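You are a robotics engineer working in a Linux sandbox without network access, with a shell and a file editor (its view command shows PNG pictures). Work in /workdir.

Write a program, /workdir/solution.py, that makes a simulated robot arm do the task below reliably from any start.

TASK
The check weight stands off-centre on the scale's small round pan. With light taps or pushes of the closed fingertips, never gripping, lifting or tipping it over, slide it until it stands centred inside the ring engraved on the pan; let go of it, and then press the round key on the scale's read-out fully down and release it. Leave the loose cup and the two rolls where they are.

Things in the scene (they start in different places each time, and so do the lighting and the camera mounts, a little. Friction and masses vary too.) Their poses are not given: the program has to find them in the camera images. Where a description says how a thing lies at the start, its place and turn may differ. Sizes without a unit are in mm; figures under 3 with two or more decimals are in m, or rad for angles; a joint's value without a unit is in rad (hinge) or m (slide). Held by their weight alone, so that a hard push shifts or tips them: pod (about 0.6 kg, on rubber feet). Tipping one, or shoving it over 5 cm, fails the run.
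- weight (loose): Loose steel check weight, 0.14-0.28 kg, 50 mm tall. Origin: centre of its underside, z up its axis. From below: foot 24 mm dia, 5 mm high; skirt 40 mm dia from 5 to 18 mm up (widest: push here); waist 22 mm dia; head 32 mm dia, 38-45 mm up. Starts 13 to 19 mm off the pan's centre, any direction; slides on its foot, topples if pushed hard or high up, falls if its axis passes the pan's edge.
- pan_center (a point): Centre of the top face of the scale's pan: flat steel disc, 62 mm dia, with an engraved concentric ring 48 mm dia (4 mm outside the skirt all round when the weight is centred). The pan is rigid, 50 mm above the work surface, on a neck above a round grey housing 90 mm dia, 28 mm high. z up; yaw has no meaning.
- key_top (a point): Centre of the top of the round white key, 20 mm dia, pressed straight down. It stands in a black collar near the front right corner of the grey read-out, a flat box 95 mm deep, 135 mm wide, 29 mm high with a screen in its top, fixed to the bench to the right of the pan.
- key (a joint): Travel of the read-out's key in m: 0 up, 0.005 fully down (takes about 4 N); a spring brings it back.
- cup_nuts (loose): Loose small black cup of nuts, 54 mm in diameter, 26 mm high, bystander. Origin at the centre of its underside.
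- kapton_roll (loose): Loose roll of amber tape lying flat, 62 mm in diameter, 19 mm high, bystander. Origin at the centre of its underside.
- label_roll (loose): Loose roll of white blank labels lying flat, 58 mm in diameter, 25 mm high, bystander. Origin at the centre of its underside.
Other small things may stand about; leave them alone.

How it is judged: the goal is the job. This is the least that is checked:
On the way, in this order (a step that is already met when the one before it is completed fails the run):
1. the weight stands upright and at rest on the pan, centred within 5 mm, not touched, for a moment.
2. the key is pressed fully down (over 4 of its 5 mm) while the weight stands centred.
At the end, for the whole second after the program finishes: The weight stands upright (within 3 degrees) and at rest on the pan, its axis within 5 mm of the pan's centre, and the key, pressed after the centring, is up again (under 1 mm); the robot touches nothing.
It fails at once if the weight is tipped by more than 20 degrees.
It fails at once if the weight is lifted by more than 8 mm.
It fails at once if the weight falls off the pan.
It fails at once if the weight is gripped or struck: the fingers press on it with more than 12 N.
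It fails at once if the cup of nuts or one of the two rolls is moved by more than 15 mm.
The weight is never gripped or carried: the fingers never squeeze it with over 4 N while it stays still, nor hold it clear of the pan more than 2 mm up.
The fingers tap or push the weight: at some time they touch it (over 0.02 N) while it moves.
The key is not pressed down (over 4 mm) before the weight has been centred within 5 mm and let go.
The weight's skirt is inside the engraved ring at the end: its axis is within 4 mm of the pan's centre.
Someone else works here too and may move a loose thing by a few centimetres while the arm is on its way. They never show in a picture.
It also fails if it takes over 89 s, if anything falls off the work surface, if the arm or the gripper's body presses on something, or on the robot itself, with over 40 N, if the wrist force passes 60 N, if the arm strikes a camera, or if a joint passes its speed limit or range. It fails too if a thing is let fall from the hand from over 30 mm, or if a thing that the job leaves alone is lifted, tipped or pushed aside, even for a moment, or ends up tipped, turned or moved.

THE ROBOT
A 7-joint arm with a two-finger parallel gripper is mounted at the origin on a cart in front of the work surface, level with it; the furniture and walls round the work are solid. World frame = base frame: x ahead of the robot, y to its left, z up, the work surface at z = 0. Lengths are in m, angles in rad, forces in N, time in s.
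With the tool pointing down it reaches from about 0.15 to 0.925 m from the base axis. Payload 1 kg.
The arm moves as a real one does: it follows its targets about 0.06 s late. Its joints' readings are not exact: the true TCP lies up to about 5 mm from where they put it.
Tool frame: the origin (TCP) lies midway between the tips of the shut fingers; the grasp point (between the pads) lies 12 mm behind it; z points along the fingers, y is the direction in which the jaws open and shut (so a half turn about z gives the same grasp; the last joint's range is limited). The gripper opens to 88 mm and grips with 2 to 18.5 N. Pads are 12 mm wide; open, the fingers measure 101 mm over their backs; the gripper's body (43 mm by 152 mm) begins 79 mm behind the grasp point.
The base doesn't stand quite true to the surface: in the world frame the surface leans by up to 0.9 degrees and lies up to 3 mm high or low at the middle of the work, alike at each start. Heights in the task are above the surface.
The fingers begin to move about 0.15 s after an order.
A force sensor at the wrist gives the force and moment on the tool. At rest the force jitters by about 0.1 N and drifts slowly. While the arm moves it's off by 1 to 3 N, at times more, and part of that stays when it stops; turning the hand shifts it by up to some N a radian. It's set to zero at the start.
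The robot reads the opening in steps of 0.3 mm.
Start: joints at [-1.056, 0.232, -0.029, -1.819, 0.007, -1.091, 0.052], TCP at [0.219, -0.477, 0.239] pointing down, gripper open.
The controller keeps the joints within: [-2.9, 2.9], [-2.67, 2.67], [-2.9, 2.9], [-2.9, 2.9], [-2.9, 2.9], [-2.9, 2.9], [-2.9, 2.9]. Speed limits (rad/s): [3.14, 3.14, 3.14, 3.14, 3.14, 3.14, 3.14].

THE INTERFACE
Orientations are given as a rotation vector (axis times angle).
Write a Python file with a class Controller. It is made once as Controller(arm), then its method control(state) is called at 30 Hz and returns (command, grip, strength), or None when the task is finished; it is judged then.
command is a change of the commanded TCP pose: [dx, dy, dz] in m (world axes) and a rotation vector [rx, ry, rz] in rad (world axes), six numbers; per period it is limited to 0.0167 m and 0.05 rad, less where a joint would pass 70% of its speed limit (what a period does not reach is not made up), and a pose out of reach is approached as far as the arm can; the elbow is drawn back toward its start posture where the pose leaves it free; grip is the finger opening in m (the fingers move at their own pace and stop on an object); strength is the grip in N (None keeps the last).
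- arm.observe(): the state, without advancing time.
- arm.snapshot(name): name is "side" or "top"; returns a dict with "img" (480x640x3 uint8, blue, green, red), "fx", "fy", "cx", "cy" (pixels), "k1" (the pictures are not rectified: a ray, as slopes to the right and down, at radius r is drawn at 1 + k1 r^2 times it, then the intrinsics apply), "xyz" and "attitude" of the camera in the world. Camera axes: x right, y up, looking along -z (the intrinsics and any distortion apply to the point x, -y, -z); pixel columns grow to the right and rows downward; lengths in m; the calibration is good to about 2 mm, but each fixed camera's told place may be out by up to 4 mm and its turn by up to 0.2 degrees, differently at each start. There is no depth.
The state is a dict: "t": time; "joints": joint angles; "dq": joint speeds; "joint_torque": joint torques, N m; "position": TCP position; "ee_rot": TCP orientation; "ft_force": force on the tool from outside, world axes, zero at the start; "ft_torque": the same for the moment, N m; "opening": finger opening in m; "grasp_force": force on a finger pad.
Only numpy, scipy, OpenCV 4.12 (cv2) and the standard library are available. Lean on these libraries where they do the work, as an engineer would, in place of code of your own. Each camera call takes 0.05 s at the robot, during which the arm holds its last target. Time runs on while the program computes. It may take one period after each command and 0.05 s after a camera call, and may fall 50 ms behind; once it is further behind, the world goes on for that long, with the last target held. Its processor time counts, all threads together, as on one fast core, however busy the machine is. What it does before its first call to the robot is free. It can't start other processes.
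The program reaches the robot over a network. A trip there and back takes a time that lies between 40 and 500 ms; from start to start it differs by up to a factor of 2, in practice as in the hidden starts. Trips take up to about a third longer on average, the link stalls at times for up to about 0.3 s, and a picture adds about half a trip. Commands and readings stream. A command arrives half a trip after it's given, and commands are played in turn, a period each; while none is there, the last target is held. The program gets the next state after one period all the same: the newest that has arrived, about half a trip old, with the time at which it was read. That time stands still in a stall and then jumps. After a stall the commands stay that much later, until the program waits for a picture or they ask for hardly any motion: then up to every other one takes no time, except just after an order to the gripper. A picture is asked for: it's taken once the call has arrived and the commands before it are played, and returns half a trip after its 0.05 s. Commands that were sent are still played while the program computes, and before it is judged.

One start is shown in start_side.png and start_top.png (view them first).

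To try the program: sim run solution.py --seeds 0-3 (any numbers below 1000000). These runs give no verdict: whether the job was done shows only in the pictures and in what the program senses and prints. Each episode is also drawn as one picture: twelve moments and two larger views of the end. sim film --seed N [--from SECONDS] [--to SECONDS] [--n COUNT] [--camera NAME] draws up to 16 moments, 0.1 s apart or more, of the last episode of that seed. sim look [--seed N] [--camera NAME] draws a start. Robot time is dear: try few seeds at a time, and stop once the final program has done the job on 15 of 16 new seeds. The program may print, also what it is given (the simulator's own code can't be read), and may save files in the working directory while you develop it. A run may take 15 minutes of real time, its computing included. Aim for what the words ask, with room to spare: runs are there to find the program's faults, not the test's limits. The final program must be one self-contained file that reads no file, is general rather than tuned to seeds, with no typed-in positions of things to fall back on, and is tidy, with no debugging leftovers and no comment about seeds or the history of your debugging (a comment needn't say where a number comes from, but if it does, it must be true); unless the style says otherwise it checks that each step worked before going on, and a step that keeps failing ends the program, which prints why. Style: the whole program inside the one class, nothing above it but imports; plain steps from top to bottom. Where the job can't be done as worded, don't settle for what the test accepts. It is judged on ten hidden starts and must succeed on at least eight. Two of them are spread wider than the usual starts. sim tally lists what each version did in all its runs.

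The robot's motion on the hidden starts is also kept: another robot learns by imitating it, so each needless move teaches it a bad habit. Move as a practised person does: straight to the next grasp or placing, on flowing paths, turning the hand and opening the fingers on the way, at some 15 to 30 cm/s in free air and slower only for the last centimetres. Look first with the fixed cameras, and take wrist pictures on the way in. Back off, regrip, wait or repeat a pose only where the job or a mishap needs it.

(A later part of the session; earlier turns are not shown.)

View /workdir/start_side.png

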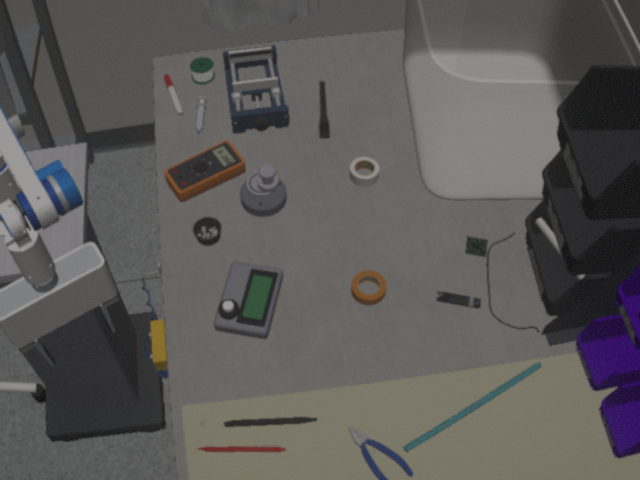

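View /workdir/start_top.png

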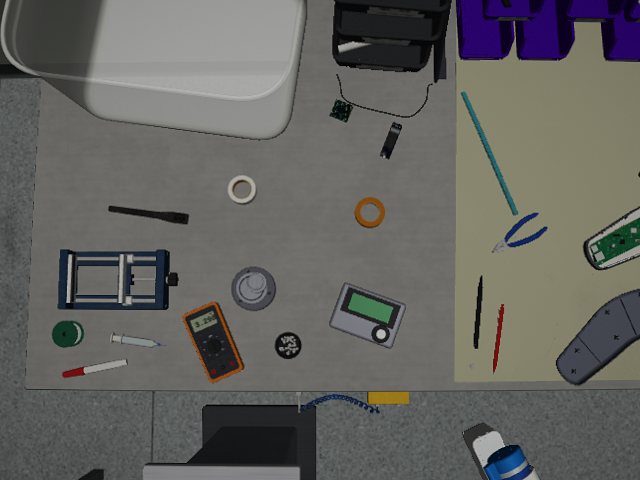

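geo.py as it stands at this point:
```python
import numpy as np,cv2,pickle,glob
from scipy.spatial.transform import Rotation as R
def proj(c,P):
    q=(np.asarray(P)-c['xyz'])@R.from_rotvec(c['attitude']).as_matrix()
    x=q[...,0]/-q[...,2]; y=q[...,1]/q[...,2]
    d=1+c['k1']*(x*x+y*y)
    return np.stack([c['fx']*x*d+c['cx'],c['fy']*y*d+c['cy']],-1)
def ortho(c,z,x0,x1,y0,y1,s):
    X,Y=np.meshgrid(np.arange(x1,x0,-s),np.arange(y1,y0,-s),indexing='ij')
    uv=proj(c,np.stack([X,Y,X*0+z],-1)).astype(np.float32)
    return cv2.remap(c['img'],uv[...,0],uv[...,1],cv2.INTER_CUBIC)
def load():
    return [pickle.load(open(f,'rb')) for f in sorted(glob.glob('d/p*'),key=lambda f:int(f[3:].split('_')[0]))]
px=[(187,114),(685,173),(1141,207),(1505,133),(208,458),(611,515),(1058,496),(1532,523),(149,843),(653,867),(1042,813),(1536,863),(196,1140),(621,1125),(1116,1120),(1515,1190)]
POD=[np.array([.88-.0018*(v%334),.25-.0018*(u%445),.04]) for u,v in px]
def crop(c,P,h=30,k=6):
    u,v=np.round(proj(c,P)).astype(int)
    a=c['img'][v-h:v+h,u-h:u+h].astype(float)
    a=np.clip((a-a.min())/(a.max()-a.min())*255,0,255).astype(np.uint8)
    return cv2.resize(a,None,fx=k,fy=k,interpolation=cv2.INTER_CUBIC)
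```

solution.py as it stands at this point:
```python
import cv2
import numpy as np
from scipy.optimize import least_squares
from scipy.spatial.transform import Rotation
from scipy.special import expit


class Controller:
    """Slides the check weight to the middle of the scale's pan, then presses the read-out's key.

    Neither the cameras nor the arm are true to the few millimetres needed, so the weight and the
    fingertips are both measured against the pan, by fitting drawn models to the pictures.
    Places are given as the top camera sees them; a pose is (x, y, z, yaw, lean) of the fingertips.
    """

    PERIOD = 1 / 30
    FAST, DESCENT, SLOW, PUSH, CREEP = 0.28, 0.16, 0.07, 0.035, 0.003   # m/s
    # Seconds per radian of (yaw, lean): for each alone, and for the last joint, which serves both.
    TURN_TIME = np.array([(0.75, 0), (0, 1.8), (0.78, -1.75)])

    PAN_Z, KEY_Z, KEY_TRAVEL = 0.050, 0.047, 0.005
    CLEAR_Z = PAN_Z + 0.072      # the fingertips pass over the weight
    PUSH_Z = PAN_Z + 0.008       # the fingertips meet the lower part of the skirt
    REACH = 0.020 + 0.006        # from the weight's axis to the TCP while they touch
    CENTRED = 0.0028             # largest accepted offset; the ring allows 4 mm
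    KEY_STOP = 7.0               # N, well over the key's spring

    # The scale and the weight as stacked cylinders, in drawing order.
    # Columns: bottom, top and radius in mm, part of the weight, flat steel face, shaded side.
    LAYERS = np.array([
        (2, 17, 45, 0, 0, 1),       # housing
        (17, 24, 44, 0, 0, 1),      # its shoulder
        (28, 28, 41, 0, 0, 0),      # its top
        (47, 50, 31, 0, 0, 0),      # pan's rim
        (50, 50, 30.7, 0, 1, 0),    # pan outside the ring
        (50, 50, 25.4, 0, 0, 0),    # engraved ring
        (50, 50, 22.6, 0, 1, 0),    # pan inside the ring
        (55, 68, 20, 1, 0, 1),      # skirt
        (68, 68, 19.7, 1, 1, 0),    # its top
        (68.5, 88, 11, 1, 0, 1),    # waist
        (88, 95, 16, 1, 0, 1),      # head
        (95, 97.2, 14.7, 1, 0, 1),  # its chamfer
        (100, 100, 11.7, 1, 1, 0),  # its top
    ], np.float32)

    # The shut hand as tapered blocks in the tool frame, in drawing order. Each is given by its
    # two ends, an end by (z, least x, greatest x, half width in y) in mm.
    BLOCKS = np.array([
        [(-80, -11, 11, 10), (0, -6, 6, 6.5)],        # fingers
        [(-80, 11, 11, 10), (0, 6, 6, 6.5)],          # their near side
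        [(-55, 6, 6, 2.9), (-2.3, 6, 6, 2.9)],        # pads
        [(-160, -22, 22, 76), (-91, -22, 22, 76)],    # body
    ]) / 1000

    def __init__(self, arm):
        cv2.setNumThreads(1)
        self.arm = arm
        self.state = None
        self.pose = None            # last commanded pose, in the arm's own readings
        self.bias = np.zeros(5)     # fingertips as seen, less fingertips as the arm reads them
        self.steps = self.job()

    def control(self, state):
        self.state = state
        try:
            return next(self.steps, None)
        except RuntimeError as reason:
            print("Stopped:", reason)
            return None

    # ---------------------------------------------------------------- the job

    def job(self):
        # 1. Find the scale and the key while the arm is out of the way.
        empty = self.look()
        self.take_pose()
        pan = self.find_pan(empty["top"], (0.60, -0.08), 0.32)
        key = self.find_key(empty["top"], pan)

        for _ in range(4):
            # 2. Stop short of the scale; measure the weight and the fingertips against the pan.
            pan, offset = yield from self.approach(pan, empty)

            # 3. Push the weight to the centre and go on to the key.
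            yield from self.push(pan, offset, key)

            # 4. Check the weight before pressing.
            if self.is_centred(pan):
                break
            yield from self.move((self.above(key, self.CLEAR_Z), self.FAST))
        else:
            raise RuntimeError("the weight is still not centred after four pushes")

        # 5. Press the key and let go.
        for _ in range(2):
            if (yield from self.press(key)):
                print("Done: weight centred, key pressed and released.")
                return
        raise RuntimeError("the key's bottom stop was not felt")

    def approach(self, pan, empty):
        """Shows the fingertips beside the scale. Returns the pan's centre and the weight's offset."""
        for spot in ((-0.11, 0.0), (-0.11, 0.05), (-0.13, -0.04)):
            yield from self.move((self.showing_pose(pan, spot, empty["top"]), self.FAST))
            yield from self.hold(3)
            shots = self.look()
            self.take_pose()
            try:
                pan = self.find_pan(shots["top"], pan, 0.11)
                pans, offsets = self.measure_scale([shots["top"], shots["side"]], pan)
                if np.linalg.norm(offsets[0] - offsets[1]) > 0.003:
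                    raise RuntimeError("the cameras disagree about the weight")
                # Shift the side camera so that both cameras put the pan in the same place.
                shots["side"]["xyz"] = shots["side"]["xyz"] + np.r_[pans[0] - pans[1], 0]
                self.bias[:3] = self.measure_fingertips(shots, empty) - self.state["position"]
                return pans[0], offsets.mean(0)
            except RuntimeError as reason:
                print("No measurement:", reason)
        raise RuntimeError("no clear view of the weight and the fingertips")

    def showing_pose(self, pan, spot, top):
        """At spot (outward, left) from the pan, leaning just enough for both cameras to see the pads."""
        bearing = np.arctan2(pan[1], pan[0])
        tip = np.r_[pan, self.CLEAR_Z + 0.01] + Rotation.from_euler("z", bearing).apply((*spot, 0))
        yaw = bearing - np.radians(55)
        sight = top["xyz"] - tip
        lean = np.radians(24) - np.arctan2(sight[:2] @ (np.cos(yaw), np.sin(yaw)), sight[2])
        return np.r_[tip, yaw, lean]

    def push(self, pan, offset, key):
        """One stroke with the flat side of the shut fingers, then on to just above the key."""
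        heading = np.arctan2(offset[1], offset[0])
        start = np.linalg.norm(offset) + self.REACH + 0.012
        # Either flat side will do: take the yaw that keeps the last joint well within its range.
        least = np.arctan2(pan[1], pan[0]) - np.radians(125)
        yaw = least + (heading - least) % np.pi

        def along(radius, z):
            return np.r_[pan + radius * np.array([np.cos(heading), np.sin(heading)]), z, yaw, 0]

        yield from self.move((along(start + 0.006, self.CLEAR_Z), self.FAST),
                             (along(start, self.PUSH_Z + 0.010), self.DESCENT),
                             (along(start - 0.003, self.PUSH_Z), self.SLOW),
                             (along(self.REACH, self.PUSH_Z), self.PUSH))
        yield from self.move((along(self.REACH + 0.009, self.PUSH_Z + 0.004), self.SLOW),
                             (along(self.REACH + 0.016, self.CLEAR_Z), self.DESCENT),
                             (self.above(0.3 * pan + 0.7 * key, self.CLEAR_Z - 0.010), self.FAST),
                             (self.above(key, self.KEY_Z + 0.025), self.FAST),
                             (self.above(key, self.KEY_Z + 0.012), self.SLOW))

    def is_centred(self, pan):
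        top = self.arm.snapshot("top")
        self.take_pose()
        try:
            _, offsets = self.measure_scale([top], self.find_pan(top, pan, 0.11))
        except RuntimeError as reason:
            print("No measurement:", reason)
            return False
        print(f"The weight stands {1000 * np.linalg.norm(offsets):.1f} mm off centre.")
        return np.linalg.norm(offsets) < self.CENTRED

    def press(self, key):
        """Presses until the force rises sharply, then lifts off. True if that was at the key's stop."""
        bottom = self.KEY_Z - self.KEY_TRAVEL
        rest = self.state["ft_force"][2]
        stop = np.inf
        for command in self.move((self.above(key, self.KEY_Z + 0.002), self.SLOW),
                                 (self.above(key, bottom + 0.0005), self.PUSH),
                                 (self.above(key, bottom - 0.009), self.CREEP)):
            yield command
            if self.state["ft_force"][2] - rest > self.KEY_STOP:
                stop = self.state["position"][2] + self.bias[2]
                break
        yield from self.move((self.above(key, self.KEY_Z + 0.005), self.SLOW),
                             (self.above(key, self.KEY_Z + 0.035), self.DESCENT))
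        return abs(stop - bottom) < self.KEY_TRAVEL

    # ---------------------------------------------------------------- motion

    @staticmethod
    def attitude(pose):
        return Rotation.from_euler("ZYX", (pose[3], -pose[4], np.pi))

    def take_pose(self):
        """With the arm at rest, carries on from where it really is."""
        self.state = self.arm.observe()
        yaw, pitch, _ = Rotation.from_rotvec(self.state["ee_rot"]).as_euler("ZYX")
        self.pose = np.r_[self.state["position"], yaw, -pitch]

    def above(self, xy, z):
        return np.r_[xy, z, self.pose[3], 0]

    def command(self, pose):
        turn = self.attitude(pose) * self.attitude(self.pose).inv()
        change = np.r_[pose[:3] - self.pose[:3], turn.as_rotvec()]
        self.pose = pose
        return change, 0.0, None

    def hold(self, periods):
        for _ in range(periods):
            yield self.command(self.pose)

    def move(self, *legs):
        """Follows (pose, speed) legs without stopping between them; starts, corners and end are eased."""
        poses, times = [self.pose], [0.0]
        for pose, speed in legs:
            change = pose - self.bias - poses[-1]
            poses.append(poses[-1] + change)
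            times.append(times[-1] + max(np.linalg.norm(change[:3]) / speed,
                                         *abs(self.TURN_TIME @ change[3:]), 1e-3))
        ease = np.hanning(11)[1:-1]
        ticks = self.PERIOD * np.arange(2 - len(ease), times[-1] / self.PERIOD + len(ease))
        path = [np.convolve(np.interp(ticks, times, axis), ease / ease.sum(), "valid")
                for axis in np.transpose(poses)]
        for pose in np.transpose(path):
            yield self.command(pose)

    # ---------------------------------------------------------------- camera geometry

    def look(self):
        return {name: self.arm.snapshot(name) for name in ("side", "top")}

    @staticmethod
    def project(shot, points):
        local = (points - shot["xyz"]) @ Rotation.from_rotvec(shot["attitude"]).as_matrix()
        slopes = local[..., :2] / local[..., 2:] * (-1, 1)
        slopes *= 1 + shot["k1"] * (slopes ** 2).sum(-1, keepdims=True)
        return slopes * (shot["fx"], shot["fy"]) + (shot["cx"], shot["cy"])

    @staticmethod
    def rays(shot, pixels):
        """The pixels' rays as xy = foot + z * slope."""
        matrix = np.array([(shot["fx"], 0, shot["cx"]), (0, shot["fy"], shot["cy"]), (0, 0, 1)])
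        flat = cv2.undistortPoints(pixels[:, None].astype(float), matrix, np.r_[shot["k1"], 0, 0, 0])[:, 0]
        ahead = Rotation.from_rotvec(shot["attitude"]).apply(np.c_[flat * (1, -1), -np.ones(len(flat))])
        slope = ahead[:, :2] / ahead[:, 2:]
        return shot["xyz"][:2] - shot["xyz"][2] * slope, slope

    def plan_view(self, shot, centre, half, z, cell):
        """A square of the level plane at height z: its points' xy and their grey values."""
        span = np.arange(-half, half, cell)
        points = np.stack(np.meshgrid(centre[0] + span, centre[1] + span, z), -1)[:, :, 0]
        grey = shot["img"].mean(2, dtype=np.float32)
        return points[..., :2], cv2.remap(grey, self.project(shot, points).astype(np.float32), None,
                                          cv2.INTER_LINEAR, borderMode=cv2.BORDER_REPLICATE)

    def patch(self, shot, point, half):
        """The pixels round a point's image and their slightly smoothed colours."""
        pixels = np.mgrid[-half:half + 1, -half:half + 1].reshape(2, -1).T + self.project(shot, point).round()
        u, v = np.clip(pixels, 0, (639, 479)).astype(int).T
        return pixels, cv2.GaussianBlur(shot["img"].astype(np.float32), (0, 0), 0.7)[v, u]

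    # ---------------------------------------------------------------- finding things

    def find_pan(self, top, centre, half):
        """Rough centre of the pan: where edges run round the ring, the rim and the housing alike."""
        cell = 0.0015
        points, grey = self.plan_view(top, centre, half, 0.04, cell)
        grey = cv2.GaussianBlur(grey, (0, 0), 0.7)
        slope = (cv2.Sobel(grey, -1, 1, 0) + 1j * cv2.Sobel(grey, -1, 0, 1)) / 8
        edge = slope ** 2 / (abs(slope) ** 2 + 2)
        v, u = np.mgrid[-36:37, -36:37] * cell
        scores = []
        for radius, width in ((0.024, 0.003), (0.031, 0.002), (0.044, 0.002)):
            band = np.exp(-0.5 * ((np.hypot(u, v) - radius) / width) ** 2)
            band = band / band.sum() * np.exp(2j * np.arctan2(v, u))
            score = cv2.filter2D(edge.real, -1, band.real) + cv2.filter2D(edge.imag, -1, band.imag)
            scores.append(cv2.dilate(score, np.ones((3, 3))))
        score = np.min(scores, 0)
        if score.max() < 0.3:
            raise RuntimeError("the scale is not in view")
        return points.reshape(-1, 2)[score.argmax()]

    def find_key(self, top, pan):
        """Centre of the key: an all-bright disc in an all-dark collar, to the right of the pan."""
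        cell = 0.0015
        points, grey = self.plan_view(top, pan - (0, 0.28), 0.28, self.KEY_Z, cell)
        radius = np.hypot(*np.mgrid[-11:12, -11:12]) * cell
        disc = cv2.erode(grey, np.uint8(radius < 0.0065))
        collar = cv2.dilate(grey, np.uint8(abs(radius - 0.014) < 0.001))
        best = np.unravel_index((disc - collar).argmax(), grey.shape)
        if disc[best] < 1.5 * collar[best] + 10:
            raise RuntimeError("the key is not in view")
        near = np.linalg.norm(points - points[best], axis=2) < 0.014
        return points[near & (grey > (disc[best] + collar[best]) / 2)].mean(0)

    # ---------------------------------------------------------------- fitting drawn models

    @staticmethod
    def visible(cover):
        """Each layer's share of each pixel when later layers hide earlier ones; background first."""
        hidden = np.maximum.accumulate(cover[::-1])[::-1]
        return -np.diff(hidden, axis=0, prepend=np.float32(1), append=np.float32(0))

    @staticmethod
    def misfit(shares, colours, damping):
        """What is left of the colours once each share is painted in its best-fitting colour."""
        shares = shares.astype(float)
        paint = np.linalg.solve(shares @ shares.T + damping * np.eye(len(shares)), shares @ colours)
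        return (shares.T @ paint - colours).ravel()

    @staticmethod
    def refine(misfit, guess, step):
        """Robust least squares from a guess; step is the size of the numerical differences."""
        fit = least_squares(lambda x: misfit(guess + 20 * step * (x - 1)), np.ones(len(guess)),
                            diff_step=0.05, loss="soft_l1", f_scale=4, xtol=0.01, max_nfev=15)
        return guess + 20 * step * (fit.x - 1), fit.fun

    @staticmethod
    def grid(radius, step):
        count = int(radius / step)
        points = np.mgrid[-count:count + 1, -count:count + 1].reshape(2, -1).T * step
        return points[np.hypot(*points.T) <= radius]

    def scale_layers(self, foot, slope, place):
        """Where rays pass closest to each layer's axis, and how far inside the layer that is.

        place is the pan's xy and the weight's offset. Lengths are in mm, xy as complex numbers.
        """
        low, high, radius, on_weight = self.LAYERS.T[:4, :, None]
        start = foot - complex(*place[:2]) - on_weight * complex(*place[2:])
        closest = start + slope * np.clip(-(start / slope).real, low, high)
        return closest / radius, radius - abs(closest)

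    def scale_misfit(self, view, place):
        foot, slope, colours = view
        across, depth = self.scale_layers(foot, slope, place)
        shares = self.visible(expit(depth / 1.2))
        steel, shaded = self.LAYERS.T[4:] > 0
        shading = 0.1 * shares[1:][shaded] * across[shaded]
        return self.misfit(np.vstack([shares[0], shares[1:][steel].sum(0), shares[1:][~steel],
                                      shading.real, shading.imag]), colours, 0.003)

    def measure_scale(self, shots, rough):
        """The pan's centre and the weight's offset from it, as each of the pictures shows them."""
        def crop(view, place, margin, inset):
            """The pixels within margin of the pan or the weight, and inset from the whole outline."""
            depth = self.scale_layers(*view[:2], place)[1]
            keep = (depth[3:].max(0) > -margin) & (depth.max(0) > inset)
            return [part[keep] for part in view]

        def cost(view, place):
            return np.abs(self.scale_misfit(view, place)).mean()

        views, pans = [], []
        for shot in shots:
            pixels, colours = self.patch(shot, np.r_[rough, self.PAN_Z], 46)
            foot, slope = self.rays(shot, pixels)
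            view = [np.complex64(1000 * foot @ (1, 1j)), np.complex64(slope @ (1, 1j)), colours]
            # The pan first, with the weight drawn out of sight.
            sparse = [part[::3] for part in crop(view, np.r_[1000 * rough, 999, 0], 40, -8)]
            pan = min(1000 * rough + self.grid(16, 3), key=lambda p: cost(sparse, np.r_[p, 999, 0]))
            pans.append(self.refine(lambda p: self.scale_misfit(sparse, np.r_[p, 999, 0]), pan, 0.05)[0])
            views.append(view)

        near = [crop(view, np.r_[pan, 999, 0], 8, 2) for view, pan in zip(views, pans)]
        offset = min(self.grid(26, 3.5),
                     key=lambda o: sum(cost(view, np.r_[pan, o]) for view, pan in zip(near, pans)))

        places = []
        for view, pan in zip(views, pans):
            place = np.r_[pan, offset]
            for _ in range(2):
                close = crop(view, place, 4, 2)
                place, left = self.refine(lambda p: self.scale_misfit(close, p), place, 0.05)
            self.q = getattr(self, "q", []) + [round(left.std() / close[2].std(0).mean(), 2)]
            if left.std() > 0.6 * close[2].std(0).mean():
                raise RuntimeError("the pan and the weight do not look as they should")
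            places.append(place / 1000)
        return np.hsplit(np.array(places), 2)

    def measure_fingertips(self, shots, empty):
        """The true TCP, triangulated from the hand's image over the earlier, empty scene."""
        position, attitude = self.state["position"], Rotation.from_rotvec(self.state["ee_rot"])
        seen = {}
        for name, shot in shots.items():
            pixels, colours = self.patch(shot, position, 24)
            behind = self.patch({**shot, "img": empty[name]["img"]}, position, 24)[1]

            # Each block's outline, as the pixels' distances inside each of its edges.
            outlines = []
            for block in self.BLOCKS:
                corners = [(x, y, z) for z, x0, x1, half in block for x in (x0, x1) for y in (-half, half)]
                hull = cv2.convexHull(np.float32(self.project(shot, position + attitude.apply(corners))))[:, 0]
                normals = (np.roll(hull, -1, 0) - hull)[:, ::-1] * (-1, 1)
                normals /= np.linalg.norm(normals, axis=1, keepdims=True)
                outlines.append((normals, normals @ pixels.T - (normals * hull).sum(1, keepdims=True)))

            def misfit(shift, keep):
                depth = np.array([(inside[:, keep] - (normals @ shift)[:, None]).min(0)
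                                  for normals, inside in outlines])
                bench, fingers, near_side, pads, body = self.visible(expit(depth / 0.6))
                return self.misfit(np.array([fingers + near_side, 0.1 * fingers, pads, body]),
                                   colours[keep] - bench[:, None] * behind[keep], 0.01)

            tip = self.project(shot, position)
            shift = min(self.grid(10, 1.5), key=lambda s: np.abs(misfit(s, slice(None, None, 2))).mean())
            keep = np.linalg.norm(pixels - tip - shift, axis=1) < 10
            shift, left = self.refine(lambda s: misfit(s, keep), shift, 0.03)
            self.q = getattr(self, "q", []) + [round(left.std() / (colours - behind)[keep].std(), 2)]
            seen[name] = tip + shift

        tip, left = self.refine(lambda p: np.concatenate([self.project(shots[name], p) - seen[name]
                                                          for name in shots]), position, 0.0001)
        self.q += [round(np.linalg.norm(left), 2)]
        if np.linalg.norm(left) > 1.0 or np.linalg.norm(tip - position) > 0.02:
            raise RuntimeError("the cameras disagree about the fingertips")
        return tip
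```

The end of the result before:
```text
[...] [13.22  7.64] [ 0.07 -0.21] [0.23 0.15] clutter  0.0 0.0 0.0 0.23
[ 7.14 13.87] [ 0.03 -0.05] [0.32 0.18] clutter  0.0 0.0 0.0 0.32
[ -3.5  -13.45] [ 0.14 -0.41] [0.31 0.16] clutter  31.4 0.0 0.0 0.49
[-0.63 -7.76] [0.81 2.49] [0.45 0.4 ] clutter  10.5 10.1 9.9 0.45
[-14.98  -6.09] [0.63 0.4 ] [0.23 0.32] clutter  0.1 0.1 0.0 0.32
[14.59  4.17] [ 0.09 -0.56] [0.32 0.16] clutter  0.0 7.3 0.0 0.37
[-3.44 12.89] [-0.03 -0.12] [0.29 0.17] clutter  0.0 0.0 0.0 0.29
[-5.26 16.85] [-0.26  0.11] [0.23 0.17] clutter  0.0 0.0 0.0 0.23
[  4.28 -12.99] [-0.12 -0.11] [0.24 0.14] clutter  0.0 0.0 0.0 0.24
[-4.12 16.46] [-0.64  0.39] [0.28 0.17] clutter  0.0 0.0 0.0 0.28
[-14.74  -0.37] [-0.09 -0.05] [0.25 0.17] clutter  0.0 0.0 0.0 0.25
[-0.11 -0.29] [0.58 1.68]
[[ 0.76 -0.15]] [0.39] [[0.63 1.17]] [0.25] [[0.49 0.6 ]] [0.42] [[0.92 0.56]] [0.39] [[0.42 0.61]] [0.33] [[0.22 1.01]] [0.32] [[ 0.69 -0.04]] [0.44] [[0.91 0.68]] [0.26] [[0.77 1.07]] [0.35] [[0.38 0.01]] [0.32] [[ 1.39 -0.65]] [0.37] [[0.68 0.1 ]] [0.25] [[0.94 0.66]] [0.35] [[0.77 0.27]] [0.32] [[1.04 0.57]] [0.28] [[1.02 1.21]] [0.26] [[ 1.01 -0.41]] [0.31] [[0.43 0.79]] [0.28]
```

```bash
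cd /workdir; cat > t5.py <<'E'
from geo import *
from solution import Controller
np.set_printoptions(precision=2,suppress=True,linewidth=200)
import dev
B=dev.Base(None);C=Controller(None)
sets=[(d['top0'],d['side0']) for d in load()[:3]+load()[11:]]
LL=[pickle.load(open(f,'rb'))[0] for f in sorted(glob.glob('L/*'))]
sets+=[(S[3][1],S[2][1]) for S in LL]
def crop(view, place, margin, inset):
    depth = C.scale_layers(*view[:2], place)[1]
    keep = (depth[3:].max(0) > -margin) & (depth.max(0) > inset)
    return [part[keep] for part in view]
G=C.grid(26,3.5)
for top,side in sets:
    rough=C.find_pan(top,(.6,-.08),.32); P,O=B.measure_scale([top,side],rough); P=P*1e3;o=O.mean(0)*1e3
    s='';cs=[]
    for shot,pt in zip((top,side),P):
        px,col=C.patch(shot,np.r_[rough,.05],46); f,sl=C.rays(shot,px); view=[np.complex64(1000*f@(1,1j)),np.complex64(sl@(1,1j)),col]
        sp=[p[::3] for p in crop(view,np.r_[1000*rough,999,0],40,-8)]
        pan=min(1000*rough+C.grid(16,3),key=lambda p:abs(C.scale_misfit(sp,np.r_[p,999,0])).mean())
        pan=C.refine(lambda p:C.scale_misfit(sp,np.r_[p,999,0]),pan,.05)[0]
        s+=' panerr %s'%(pan-pt)
        for pp in(pan,pt):
            nr=crop(view,np.r_[pp,999,0],8,2)
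            c=np.array([(C.scale_misfit(nr,np.r_[pp,g])**2).mean() for g in G]); ok=np.linalg.norm(G-o,axis=1)<5
            s+=' %.2f'%(c[~ok].min()/c[ok].min())
    print(o,s)
E
OMP_NUM_THREADS=1 python3 t5.py
```

```text
[16.28 -5.2 ]  panerr [-0.19  0.27] 2.17 2.20 panerr [-0.17  0.53] 2.49 2.58
[14.33 -2.06]  panerr [-0.6   0.26] 1.86 2.07 panerr [-0.63  1.22] 2.85 3.72
[-14.63  -9.32]  panerr [-0.29  0.08] 2.51 2.44 panerr [-0.27  1.44] 4.86 4.32
[17.75 -0.43]  panerr [-0.1   0.27] 2.76 2.94 panerr [-0.75  0.48] 4.94 8.34
[ 2.41 17.32]  panerr [0.06 0.31] 2.09 2.26 panerr [-0.44  0.51] 3.93 4.27
[ 5.43 15.48]  panerr [0.22 0.37] 1.68 1.75 panerr [0.19 2.24] 1.43 2.80
[  9.45 -12.06]  panerr [-0.48  0.22] 2.08 2.06 panerr [-0.16  1.95] 2.29 3.00
[13.83  6.34]  panerr [0.08 0.49] 1.99 2.22 panerr [-0.42  1.58] 3.08 6.62
[-14.61  -9.31]  panerr [-0.28  0.09] 2.51 2.44 panerr [-0.3   1.52] 4.81 4.31
[17.3   4.45]  panerr [0.07 0.32] 2.51 2.55 panerr [-0.12  2.04] 2.36 6.73
[ 5.61 15.55]  panerr [0.12 0.58] 1.43 1.46 panerr [-0.08  2.14] 1.58 2.91
[-13.66  11.47]  panerr [0.11 0.23] 1.52 1.54 panerr [-0.28  0.6 ] 3.34 3.46
[-8.25 10.25]  panerr [-0.03  0.41] 1.68 1.83 panerr [-0.26  1.68] 2.51 4.72
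[-11.95 -10.73]  panerr [0.19 0.32] 1.67 1.74 panerr [-1.67 -9.02] 0.57 4.79
[12.64  7.83]  panerr [-0.    0.61] 1.50 1.57 panerr [0.   2.95] 2.41 6.42
[13.24  7.58]  panerr [0.03 0.35] 3.98 4.19 panerr [-0.37  0.82] 5.38 7.20
[ 7.14 13.82]  panerr [-0.09  0.22] 2.81 2.91 panerr [0.01 1.29] 3.50 5.87
[ -3.42 -13.5 ]  panerr [-0.06  0.51] 1.57 1.64 panerr [-0.82 -7.87] 0.65 8.47
[ -0.82 -15.26]  panerr [-0.04  0.38] 1.54 1.56 panerr [-0.41 -8.63] 0.62 5.19
[-14.79  -6.01]  panerr [-0.35 -0.15] 2.94 2.74 panerr [-0.28  1.71] 1.55 1.52
[14.59  4.02]  panerr [-0.16  0.58] 2.38 2.58 panerr [0.05 2.54] 2.26 5.88
[-3.48 12.89]  panerr [-0.04 -0.13] 1.69 1.66 panerr [-0.25  1.88] 3.09 4.95
[-5.38 16.75]  panerr [-0.35  0.35] 1.97 2.08 panerr [-0.36  0.39] 3.01 3.63
[  4.22 -13.12]  panerr [-0.18  0.5 ] 2.43 2.68 panerr [-1.38 -6.15] 0.82 5.04
[-4.37 16.72]  panerr [0.14 0.25] 1.76 1.91 panerr [0.04 2.12] 2.62 4.69
[-14.79  -0.37]  panerr [0.17 0.3 ] 1.42 1.49 panerr [0.57 0.52] 3.42 4.59
```

```bash
cd /workdir; python3 - <<'E'
import re
s=open('solution.py').read()
def rep(a,b):
    global s
    assert s.count(a)==1,a
    s=s.replace(a,b)
i,j=s.index("    def measure_scale"),s.index("    def measure_fingertips")
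s=s[:i]+'''    def measure_scale(self, shot, pan, offset=None):
        """The pan's centre and the weight's offset from it in one picture, given the pan's rough place.

        The weight is searched for all over the pan unless its rough offset is given too.
        """
        pixels, colours = self.patch(shot, np.r_[pan, self.PAN_Z], 46)
        foot, slope = self.rays(shot, pixels)
        foot, slope = np.complex64(1000 * foot @ (1, 1j)), np.complex64(slope @ (1, 1j))

        def crop(place, margin, inset):
            """The pixels within margin of the pan or the weight, and inset from the whole outline."""
            depth = self.scale_layers(foot, slope, place)[1]
            keep = (depth[3:].max(0) > -margin) & (depth.max(0) > inset)
            return foot[keep], slope[keep], colours[keep]

        # The pan first; a weight not yet found is drawn far out of sight.
        weight = (999, 0) if offset is None else 1000 * offset
        view = [part[::3] for part in crop(np.r_[1000 * pan, weight], 40, -8)]
        centre = min(1000 * pan + self.grid(7 if offset is None else 19, 3),
                     key=lambda c: abs(self.scale_misfit(view, np.r_[c, weight])).mean())
        centre, _ = self.refine(lambda c: self.scale_misfit(view, np.r_[c, weight]), centre, 0.05)

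        if offset is None:
            view = crop(np.r_[centre, weight], 8, 2)
            weight = min(self.grid(26, 3), key=lambda w: self.scale_misfit(view, np.r_[centre, w]).std())

        place = np.r_[centre, weight]
        for _ in range(2):
            view = crop(place, 4, 2)
            place, left = self.refine(lambda p: self.scale_misfit(view, p), place, 0.05)
        if left.std() > 0.65 * view[2].std(0).mean():
            raise RuntimeError("the pan and the weight do not look as they should")
        return place[:2] / 1000, place[2:] / 1000

'''+s[j:]
s=re.sub(r' *self\.q .*\n','',s)
rep('''                pan = self.find_pan(shots["top"], pan, 0.11)
                pans, offsets = self.measure_scale([shots["top"], shots["side"]], pan)
                if np.linalg.norm(offsets[0] - offsets[1]) > 0.003:
''','''                pan, offset = self.measure_scale(shots["top"], self.find_pan(shots["top"], pan, 0.11))
                side_pan, side_offset = self.measure_scale(shots["side"], pan, offset)
                if np.linalg.norm(offset - side_offset) > 0.003:
''')
rep("np.r_[pans[0] - pans[1], 0]","np.r_[pan - side_pan, 0]")
rep("return pans[0], offsets.mean(0)","return pan, (offset + side_offset) / 2")
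rep("_, offsets = self.measure_scale([top], self","_, offset = self.measure_scale(top, self")
s=s.replace("np.linalg.norm(offsets)","np.linalg.norm(offset)")
rep("shift, left = self.refine(lambda s","shift, _ = self.refine(lambda s")
rep("np.linalg.norm(left) > 1.0","np.linalg.norm(left) > 1.3")
open('solution.py','w').write(s)
w=open('wrap.txt').read().replace("(r[0]*1e3).ravel()","r[0]*1e3").replace(",np.array(getattr(s,'q',[]))","")
open('wrap.txt','w').write(w)
E
cat > t4.py <<'E'
from geo import *
import time
from solution import Controller
np.set_printoptions(precision=2,suppress=True,linewidth=200)
C=Controller(None); rng=np.random.default_rng(0)
D=load();sets=[(d['top0'],d['side0']) for d in D[:3]+D[11:]]
LL=[pickle.load(open(f,'rb'))[0] for f in sorted(glob.glob('L/*'))]
sets+=[(S[3][1],S[2][1]) for S in LL]
def both(top,side,p):
    a=C.measure_scale(top,p); return np.array([a,C.measure_scale(side,*a)])
df=[]
for top,side in sets:
    p=C.find_pan(top,(.6,-.08),.32); t=time.process_time(); M=both(top,side,p); t=time.process_time()-t; df.append((M[1,1]-M[0,1])*1e3); s=''
    for k in range(4):
        sh=[]
        for c,ref,(pp,o) in zip((top,side),(D[0]['top0'],D[0]['side0']),M):
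            px,_=C.patch(c,np.r_[pp,.05],60); f,sl=C.rays(c,px)
            dep=C.scale_layers(1000*f@(1,1j),sl@(1,1j),np.r_[pp,o]*1e3)[1].max(0)
            im=c['img'].copy(); u,v=px[dep<-(2 if c is side else 12)].astype(int).T
            src=np.round(proj(ref,[.4,.02,.03])-proj(c,np.r_[pp,.08])+rng.uniform(-30,30,2)).astype(int)
            new=ref['img'][(v+src[1]).clip(0,479),(u+src[0]).clip(0,639)]*np.median(im[v,u],0)/np.median(ref['img'][200:300,300:400],(0,1))
            im[v,u]=new.clip(0,255); sh.append({**c,'img':im})
        try: s+=' %.1f'%(1e3*abs(both(*sh,C.find_pan(sh[0],p,.11))-M).max())
        except RuntimeError as e: s+=' '+str(e)
    print(M[0,1]*1e3,df[-1],'%.2fs'%t,'clutter',s)
print(np.mean(df,0),np.std(df,0))
for S in LL:
    top=S[4][1]; a=C.measure_scale(top,C.find_pan(top,(.6,-.08),.32))
    empty={n:d for n,d,_ in S[:2]}; sh={n:dict(d) for n,d,_ in S[2:4]}; C.state=S[3][2]
    M=both(sh['top'],sh['side'],a[0]); sh['side']['xyz']=sh['side']['xyz']+np.r_[M[0,0]-M[1,0],0]
    tip=C.measure_fingertips(sh,empty); s=''
    for k in range(4):
        e={}
        for n in sh:
            im=empty[n]['img'].copy(); cv2.circle(im,tuple(int(x) for x in proj(sh[n],tip)+rng.uniform(-18,18,2)),12,[(20,20,20),(190,190,190)][k%2],7); e[n]={'img':im} if (n=='top')==(k<2) else empty[n]
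        try: s+=' %.1f'%(1e3*np.linalg.norm(C.measure_fingertips(sh,e)-tip))
        except RuntimeError: s+=' rej'
    print(a[1]*1e3,'moved bystander',s)
E
OMP_NUM_THREADS=1 python3 t4.py
```

```text
[16.19 -4.89] [-0.09 -0.45] 0.22s clutter  0.0 0.0 0.0 0.0
[14.28 -2.13] [0.09 0.18] 0.23s clutter  0.0 0.0 0.0 0.0
[-14.57  -9.6 ] [-0.17  0.57] 0.21s clutter  0.0 0.0 0.0 0.0
[17.63 -0.26] [ 0.28 -0.32] 0.23s clutter  0.0 0.0 0.0 0.0
[ 2.54 17.36] [-0.21 -0.05] 0.22s clutter  0.0 0.0 0.0 0.0
[ 5.52 15.55] [-0.13 -0.14] 0.22s clutter  0.0 0.0 0.0 0.0
[  9.69 -11.75] [-0.42 -0.57] 0.22s clutter  0.0 0.0 0.0 0.0
[13.85  6.67] [-0.05 -0.61] 0.23s clutter  0.0 0.0 0.0 0.0
[-14.55  -9.58] [-0.17  0.57] 0.21s clutter  0.0 0.0 0.0 0.0
[17.24  4.78] [ 0.16 -0.58] 0.22s clutter  0.0 0.0 0.0 0.0
[ 5.54 15.65] [ 0.08 -0.25] 0.22s clutter  0.0 0.0 0.0 0.0
[-13.28  11.1 ] [-0.47  0.82] 0.23s clutter  0.0 0.0 0.0 0.0
[-8.2  10.21] [-0.14  0.1 ] 0.21s clutter  0.0 0.0 0.0 0.0
[-11.98 -10.66] [ 0.05 -0.1 ] 0.20s clutter  0.0 0.0 0.0 0.0
[12.47  8.06] [ 0.41 -0.53] 0.22s clutter  0.0 0.0 0.0 0.0
[13.22  7.64] [ 0.07 -0.22] 0.21s clutter  0.0 0.0 0.0 0.0
[ 7.14 13.87] [ 0.03 -0.05] 0.20s clutter  0.0 0.0 0.0 0.0
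[ -3.5  -13.45] [ 0.14 -0.41] 0.20s clutter  0.0 0.0 0.0 0.0
[ -1.08 -15.11] [ 0.53 -0.2 ] 0.22s clutter  0.0 0.0 0.0 0.0
[-14.98  -6.1 ] [0.62 0.4 ] 0.21s clutter  0.0 0.0 0.0 0.0
[14.59  4.17] [ 0.09 -0.56] 0.21s clutter  0.0 0.0 0.0 0.0
[-3.44 12.89] [-0.03 -0.12] 0.21s clutter  0.0 0.0 0.0 0.0
[-5.26 16.85] [-0.26  0.12] 0.23s clutter  0.0 0.0 0.0 0.0
[  4.28 -12.99] [-0.12 -0.11] 0.21s clutter  0.0 0.0 0.0 0.0
[-4.12 16.46] [-0.64  0.39] 0.22s clutter  0.0 0.0 0.0 0.0
[-14.74  -0.37] [-0.1  -0.03] 0.21s clutter  0.0 0.0 0.0 0.0
[-0.02 -0.08] [0.28 0.38]
[ 0.76 -0.15] moved bystander  rej 7.2 0.7 rej
[0.63 1.17] moved bystander  rej rej rej rej
[0.49 0.6 ] moved bystander  rej rej rej rej
[0.92 0.56] moved bystander  0.2 rej rej rej
[0.42 0.61] moved bystander  rej rej 2.8 rej
[0.22 1.01] moved bystander  rej rej rej rej
[ 0.69 -0.04] moved bystander  0.2 rej rej rej
[0.91 0.68] moved bystander  0.0 0.8 rej rej
[0.77 1.07] moved bystander  rej rej rej rej
[0.38 0.01] moved bystander  rej rej 0.1 rej
[ 1.39 -0.65] moved bystander  rej rej rej rej
[0.68 0.1 ] moved bystander  1.3 rej 1.4 rej
[0.94 0.66] moved bystander  rej rej rej rej
[0.77 0.27] moved bystander  rej rej rej rej
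[1.04 0.57] moved bystander  rej rej rej rej
[1.02 1.21] moved bystander  rej 3.9 rej rej
[ 1.01 -0.41] moved bystander  rej rej rej 0.5
[0.43 0.79] moved bystander  rej rej rej rej
```

```bash
cd /workdir; python3 - <<'E'
s=open('solution.py').read()
s=s.replace('self.find_pan(empty["top"], (0.60, -0.08), 0.32)','self.find_pan(empty["top"], *self.WORK_AREA)')
s=s.replace("    PAN_Z, KEY_Z,","    WORK_AREA = (0.60, -0.08), 0.32   # centre and half side of the square searched for the scale\n    PAN_Z, KEY_Z,",1)
s=s.replace('''        """Rough centre of the pan: where edges run round the ring, the rim and the housing alike."""''','''        """Rough centre of the pan within a square: where edges run round ring, rim and housing alike."""''')
open('solution.py','w').write(s)
E
sed -n 1,200p solution.py; sim run solution.py --seeds 100-107 | grep -v drawn
```

```text
import cv2
import numpy as np
from scipy.optimize import least_squares
from scipy.spatial.transform import Rotation
from scipy.special import expit


class Controller:
    """Slides the check weight to the middle of the scale's pan, then presses the read-out's key.

    Neither the cameras nor the arm are true to the few millimetres needed, so the weight and the
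    fingertips are both measured against the pan, by fitting drawn models to the pictures.
    Places are given as the top camera sees them; a pose is (x, y, z, yaw, lean) of the fingertips.
    """

    PERIOD = 1 / 30
    FAST, DESCENT, SLOW, PUSH, CREEP = 0.28, 0.16, 0.07, 0.035, 0.003   # m/s
    # Seconds per radian of (yaw, lean): for each alone, and for the last joint, which serves both.
    TURN_TIME = np.array([(0.75, 0), (0, 1.8), (0.78, -1.75)])

    WORK_AREA = (0.60, -0.08), 0.32   # centre and half side of the square searched for the scale
    PAN_Z, KEY_Z, KEY_TRAVEL = 0.050, 0.047, 0.005
    CLEAR_Z = PAN_Z + 0.072      # the fingertips pass over the weight
    PUSH_Z = PAN_Z + 0.008       # the fingertips meet the lower part of the skirt
    REACH = 0.020 + 0.006        # from the weight's axis to the TCP while they touch
    CENTRED = 0.0028             # largest accepted offset; the ring allows 4 mm
    KEY_STOP = 7.0               # N, well over the key's spring

    # The scale and the weight as stacked cylinders, in drawing order.
    # Columns: bottom, top and radius in mm, part of the weight, flat steel face, shaded side.
    LAYERS = np.array([
        (2, 17, 45, 0, 0, 1),       # housing
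        (17, 24, 44, 0, 0, 1),      # its shoulder
        (28, 28, 41, 0, 0, 0),      # its top
        (47, 50, 31, 0, 0, 0),      # pan's rim
        (50, 50, 30.7, 0, 1, 0),    # pan outside the ring
        (50, 50, 25.4, 0, 0, 0),    # engraved ring
        (50, 50, 22.6, 0, 1, 0),    # pan inside the ring
        (55, 68, 20, 1, 0, 1),      # skirt
        (68, 68, 19.7, 1, 1, 0),    # its top
        (68.5, 88, 11, 1, 0, 1),    # waist
        (88, 95, 16, 1, 0, 1),      # head
        (95, 97.2, 14.7, 1, 0, 1),  # its chamfer
        (100, 100, 11.7, 1, 1, 0),  # its top
    ], np.float32)

    # The shut hand as tapered blocks in the tool frame, in drawing order. Each is given by its
    # two ends, an end by (z, least x, greatest x, half width in y) in mm.
    BLOCKS = np.array([
        [(-80, -11, 11, 10), (0, -6, 6, 6.5)],        # fingers
        [(-80, 11, 11, 10), (0, 6, 6, 6.5)],          # their near side
        [(-55, 6, 6, 2.9), (-2.3, 6, 6, 2.9)],        # pads
        [(-160, -22, 22, 76), (-91, -22, 22, 76)],    # body
    ]) / 1000

    def __init__(self, arm):
        cv2.setNumThreads(1)
        self.arm = arm
        self.state = None
        self.pose = None            # last commanded pose, in the arm's own readings
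        self.bias = np.zeros(5)     # fingertips as seen, less fingertips as the arm reads them
        self.steps = self.job()

    def control(self, state):
        self.state = state
        try:
            return next(self.steps, None)
        except RuntimeError as reason:
            print("Stopped:", reason)
            return None

    # ---------------------------------------------------------------- the job

    def job(self):
        # 1. Find the scale and the key while the arm is out of the way.
        empty = self.look()
        self.take_pose()
        pan = self.find_pan(empty["top"], *self.WORK_AREA)
        key = self.find_key(empty["top"], pan)

        for _ in range(4):
            # 2. Stop short of the scale; measure the weight and the fingertips against the pan.
            pan, offset = yield from self.approach(pan, empty)

            # 3. Push the weight to the centre and go on to the key.
            yield from self.push(pan, offset, key)

            # 4. Check the weight before pressing.
            if self.is_centred(pan):
                break
            yield from self.move((self.above(key, self.CLEAR_Z), self.FAST))
        else:
            raise RuntimeError("the weight is still not centred after four pushes")

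        # 5. Press the key and let go.
        for _ in range(2):
            if (yield from self.press(key)):
                print("Done: weight centred, key pressed and released.")
                return
        raise RuntimeError("the key's bottom stop was not felt")

    def approach(self, pan, empty):
        """Shows the fingertips beside the scale. Returns the pan's centre and the weight's offset."""
        for spot in ((-0.11, 0.0), (-0.11, 0.05), (-0.13, -0.04)):
            yield from self.move((self.showing_pose(pan, spot, empty["top"]), self.FAST))
            yield from self.hold(3)
            shots = self.look()
            self.take_pose()
            try:
                pan, offset = self.measure_scale(shots["top"], self.find_pan(shots["top"], pan, 0.11))
                side_pan, side_offset = self.measure_scale(shots["side"], pan, offset)
                if np.linalg.norm(offset - side_offset) > 0.003:
                    raise RuntimeError("the cameras disagree about the weight")
                # Shift the side camera so that both cameras put the pan in the same place.
                shots["side"]["xyz"] = shots["side"]["xyz"] + np.r_[pan - side_pan, 0]
                self.bias[:3] = self.measure_fingertips(shots, empty) - self.state["position"]
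                return pan, (offset + side_offset) / 2
            except RuntimeError as reason:
                print("No measurement:", reason)
        raise RuntimeError("no clear view of the weight and the fingertips")

    def showing_pose(self, pan, spot, top):
        """At spot (outward, left) from the pan, leaning just enough for both cameras to see the pads."""
        bearing = np.arctan2(pan[1], pan[0])
        tip = np.r_[pan, self.CLEAR_Z + 0.01] + Rotation.from_euler("z", bearing).apply((*spot, 0))
        yaw = bearing - np.radians(55)
        sight = top["xyz"] - tip
        lean = np.radians(24) - np.arctan2(sight[:2] @ (np.cos(yaw), np.sin(yaw)), sight[2])
        return np.r_[tip, yaw, lean]

    def push(self, pan, offset, key):
        """One stroke with the flat side of the shut fingers, then on to just above the key."""
        heading = np.arctan2(offset[1], offset[0])
        start = np.linalg.norm(offset) + self.REACH + 0.012
        # Either flat side will do: take the yaw that keeps the last joint well within its range.
        least = np.arctan2(pan[1], pan[0]) - np.radians(125)
        yaw = least + (heading - least) % np.pi

        def along(radius, z):
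            return np.r_[pan + radius * np.array([np.cos(heading), np.sin(heading)]), z, yaw, 0]

        yield from self.move((along(start + 0.006, self.CLEAR_Z), self.FAST),
                             (along(start, self.PUSH_Z + 0.010), self.DESCENT),
                             (along(start - 0.003, self.PUSH_Z), self.SLOW),
                             (along(self.REACH, self.PUSH_Z), self.PUSH))
        yield from self.move((along(self.REACH + 0.009, self.PUSH_Z + 0.004), self.SLOW),
                             (along(self.REACH + 0.016, self.CLEAR_Z), self.DESCENT),
                             (self.above(0.3 * pan + 0.7 * key, self.CLEAR_Z - 0.010), self.FAST),
                             (self.above(key, self.KEY_Z + 0.025), self.FAST),
                             (self.above(key, self.KEY_Z + 0.012), self.SLOW))

    def is_centred(self, pan):
        top = self.arm.snapshot("top")
        self.take_pose()
        try:
            _, offset = self.measure_scale(top, self.find_pan(top, pan, 0.11))
        except RuntimeError as reason:
            print("No measurement:", reason)
            return False
        print(f"The weight stands {1000 * np.linalg.norm(offset):.1f} mm off centre.")
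        return np.linalg.norm(offset) < self.CENTRED

    def press(self, key):
        """Presses until the force rises sharply, then lifts off. True if that was at the key's stop."""
        bottom = self.KEY_Z - self.KEY_TRAVEL
        rest = self.state["ft_force"][2]
        stop = np.inf
        for command in self.move((self.above(key, self.KEY_Z + 0.002), self.SLOW),
                                 (self.above(key, bottom + 0.0005), self.PUSH),
                                 (self.above(key, bottom - 0.009), self.CREEP)):
            yield command
            if self.state["ft_force"][2] - rest > self.KEY_STOP:
                stop = self.state["position"][2] + self.bias[2]
                break
        yield from self.move((self.above(key, self.KEY_Z + 0.005), self.SLOW),
                             (self.above(key, self.KEY_Z + 0.035), self.DESCENT))
        return abs(stop - bottom) < self.KEY_TRAVEL

    # ---------------------------------------------------------------- motion

    @staticmethod
    def attitude(pose):
        return Rotation.from_euler("ZYX", (pose[3], -pose[4], np.pi))

    def take_pose(self):
        """With the arm at rest, carries on from where it really is."""
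        self.state = self.arm.observe()
        yaw, pitch, _ = Rotation.from_rotvec(self.state["ee_rot"]).as_euler("ZYX")
        self.pose = np.r_[self.state["position"], yaw, -pitch]

    def above(self, xy, z):
        return np.r_[xy, z, self.pose[3], 0]

    def command(self, pose):
        turn = self.attitude(pose) * self.attitude(self.pose).inv()
        change = np.r_[pose[:3] - self.pose[:3], turn.as_rotvec()]
        self.pose = pose
        return change, 0.0, None

    def hold(self, periods):
seed 100: ran (14.12 s, 0.58 s of it while the program computed)
  peaks (forces smoothed over 0.04 s; joint_speed as a share of its limit): {'wrist_N': 14.22, 'joint_speed': 0.39}
  printed:
    The weight stands 1.2 mm off centre.
    Done: weight centred, key pressed and released.
seed 101: ran (15.12 s, 0.58 s of it while the program computed)
  peaks (forces smoothed over 0.04 s; joint_speed as a share of its limit): {'wrist_N': 12.78, 'joint_speed': 0.47}
  printed:
    The weight stands 0.8 mm off centre.
    Done: weight centred, key pressed and released.
seed 102: ran (13.21 s, 0.57 s of it while the program computed)
  peaks (forces smoothed over 0.04 s; joint_speed as a share of its limit): {'wrist_N': 14.79, 'joint_speed': 0.35}
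  printed:
    The weight stands 1.7 mm off centre.
    Done: weight centred, key pressed and released.
seed 103: ran (13.97 s, 0.6 s of it while the program computed)
  peaks (forces smoothed over 0.04 s; joint_speed as a share of its limit): {'wrist_N': 17.93, 'joint_speed': 0.44}
  printed:
    The weight stands 1.3 mm off centre.
    Done: weight centred, key pressed and released.
seed 104: ran (14.12 s, 0.6 s of it while the program computed)
  peaks (forces smoothed over 0.04 s; joint_speed as a share of its limit): {'wrist_N': 13.95, 'joint_speed': 0.41}
  printed:
    The weight stands 1.0 mm off centre.
    Done: weight centred, key pressed and released.
seed 105: ran (14.82 s, 0.57 s of it while the program computed)
  peaks (forces smoothed over 0.04 s; joint_speed as a share of its limit): {'wrist_N': 13.86, 'joint_speed': 0.42}
  printed:
    The weight stands 0.8 mm off centre.
    Done: weight centred, key pressed and released.
seed 106: ran (14.2 s, 0.58 s of it while the program computed)
  peaks (forces smoothed over 0.04 s; joint_speed as a share of its limit): {'wrist_N': 12.64, 'joint_speed': 0.4}
  printed:
    The weight stands 0.6 mm off centre.
    Done: weight centred, key pressed and released.
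seed 107: ran (14.57 s, 0.58 s of it while the program computed)
  peaks (forces smoothed over 0.04 s; joint_speed as a share of its limit): {'wrist_N': 18.96, 'joint_speed': 0.38}
  printed:
    The weight stands 1.0 mm off centre.
    Done: weight centred, key pressed and released.
8 run
```

```bash
cd /workdir; sim run solution.py --seeds 108-115 | grep -v "drawn\|printed"; sim film --seed 102 --from 5.5 --to 13 --n 16; ls -t pics | head -12
```

```text
seed 108: ran (13.37 s, 0.53 s of it while the program computed)
  peaks (forces smoothed over 0.04 s; joint_speed as a share of its limit): {'wrist_N': 15.38, 'joint_speed': 0.29}
    The weight stands 1.1 mm off centre.
    Done: weight centred, key pressed and released.
seed 109: ran (16.22 s, 0.61 s of it while the program computed)
  peaks (forces smoothed over 0.04 s; joint_speed as a share of its limit): {'wrist_N': 15.59, 'joint_speed': 0.39}
    The weight stands 0.2 mm off centre.
    Done: weight centred, key pressed and released.
seed 110: ran (14.17 s, 0.57 s of it while the program computed)
  peaks (forces smoothed over 0.04 s; joint_speed as a share of its limit): {'wrist_N': 21.87, 'joint_speed': 0.45}
    The weight stands 1.1 mm off centre.
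    Done: weight centred, key pressed and released.
seed 111: ran (13.01 s, 0.6 s of it while the program computed)
  peaks (forces smoothed over 0.04 s; joint_speed as a share of its limit): {'wrist_N': 16.66, 'joint_speed': 0.4}
    The weight stands 0.9 mm off centre.
    Done: weight centred, key pressed and released.
seed 112: ran (13.12 s, 0.61 s of it while the program computed)
  peaks (forces smoothed over 0.04 s; joint_speed as a share of its limit): {'wrist_N': 23.14, 'joint_speed': 0.44}
    The weight stands 1.0 mm off centre.
    Done: weight centred, key pressed and released.
seed 113: ran (13.95 s, 0.56 s of it while the program computed)
  peaks (forces smoothed over 0.04 s; joint_speed as a share of its limit): {'wrist_N': 14.78, 'joint_speed': 0.47}
    The weight stands 1.6 mm off centre.
    Done: weight centred, key pressed and released.
seed 114: ran (12.07 s, 0.57 s of it while the program computed)
  peaks (forces smoothed over 0.04 s; joint_speed as a share of its limit): {'wrist_N': 15.94, 'joint_speed': 0.35}
    The weight stands 1.5 mm off centre.
    Done: weight centred, key pressed and released.
seed 115: ran (2.72 s, 0.1 s of it while the program computed)
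  peaks (forces smoothed over 0.04 s; joint_speed as a share of its limit): {'wrist_N': 0.01, 'joint_speed': 0.0}
    Stopped: the key is not in view
8 run
picture: /workdir/pics/part_0_102.png
part_0_102.png
film_54_114.png
film_54_113.png
film_54_112.png
film_54_111.png
film_54_110.png
film_54_109.png
film_54_108.png
film_46_107.png
film_46_106.png
film_46_105.png
film_46_104.png
```

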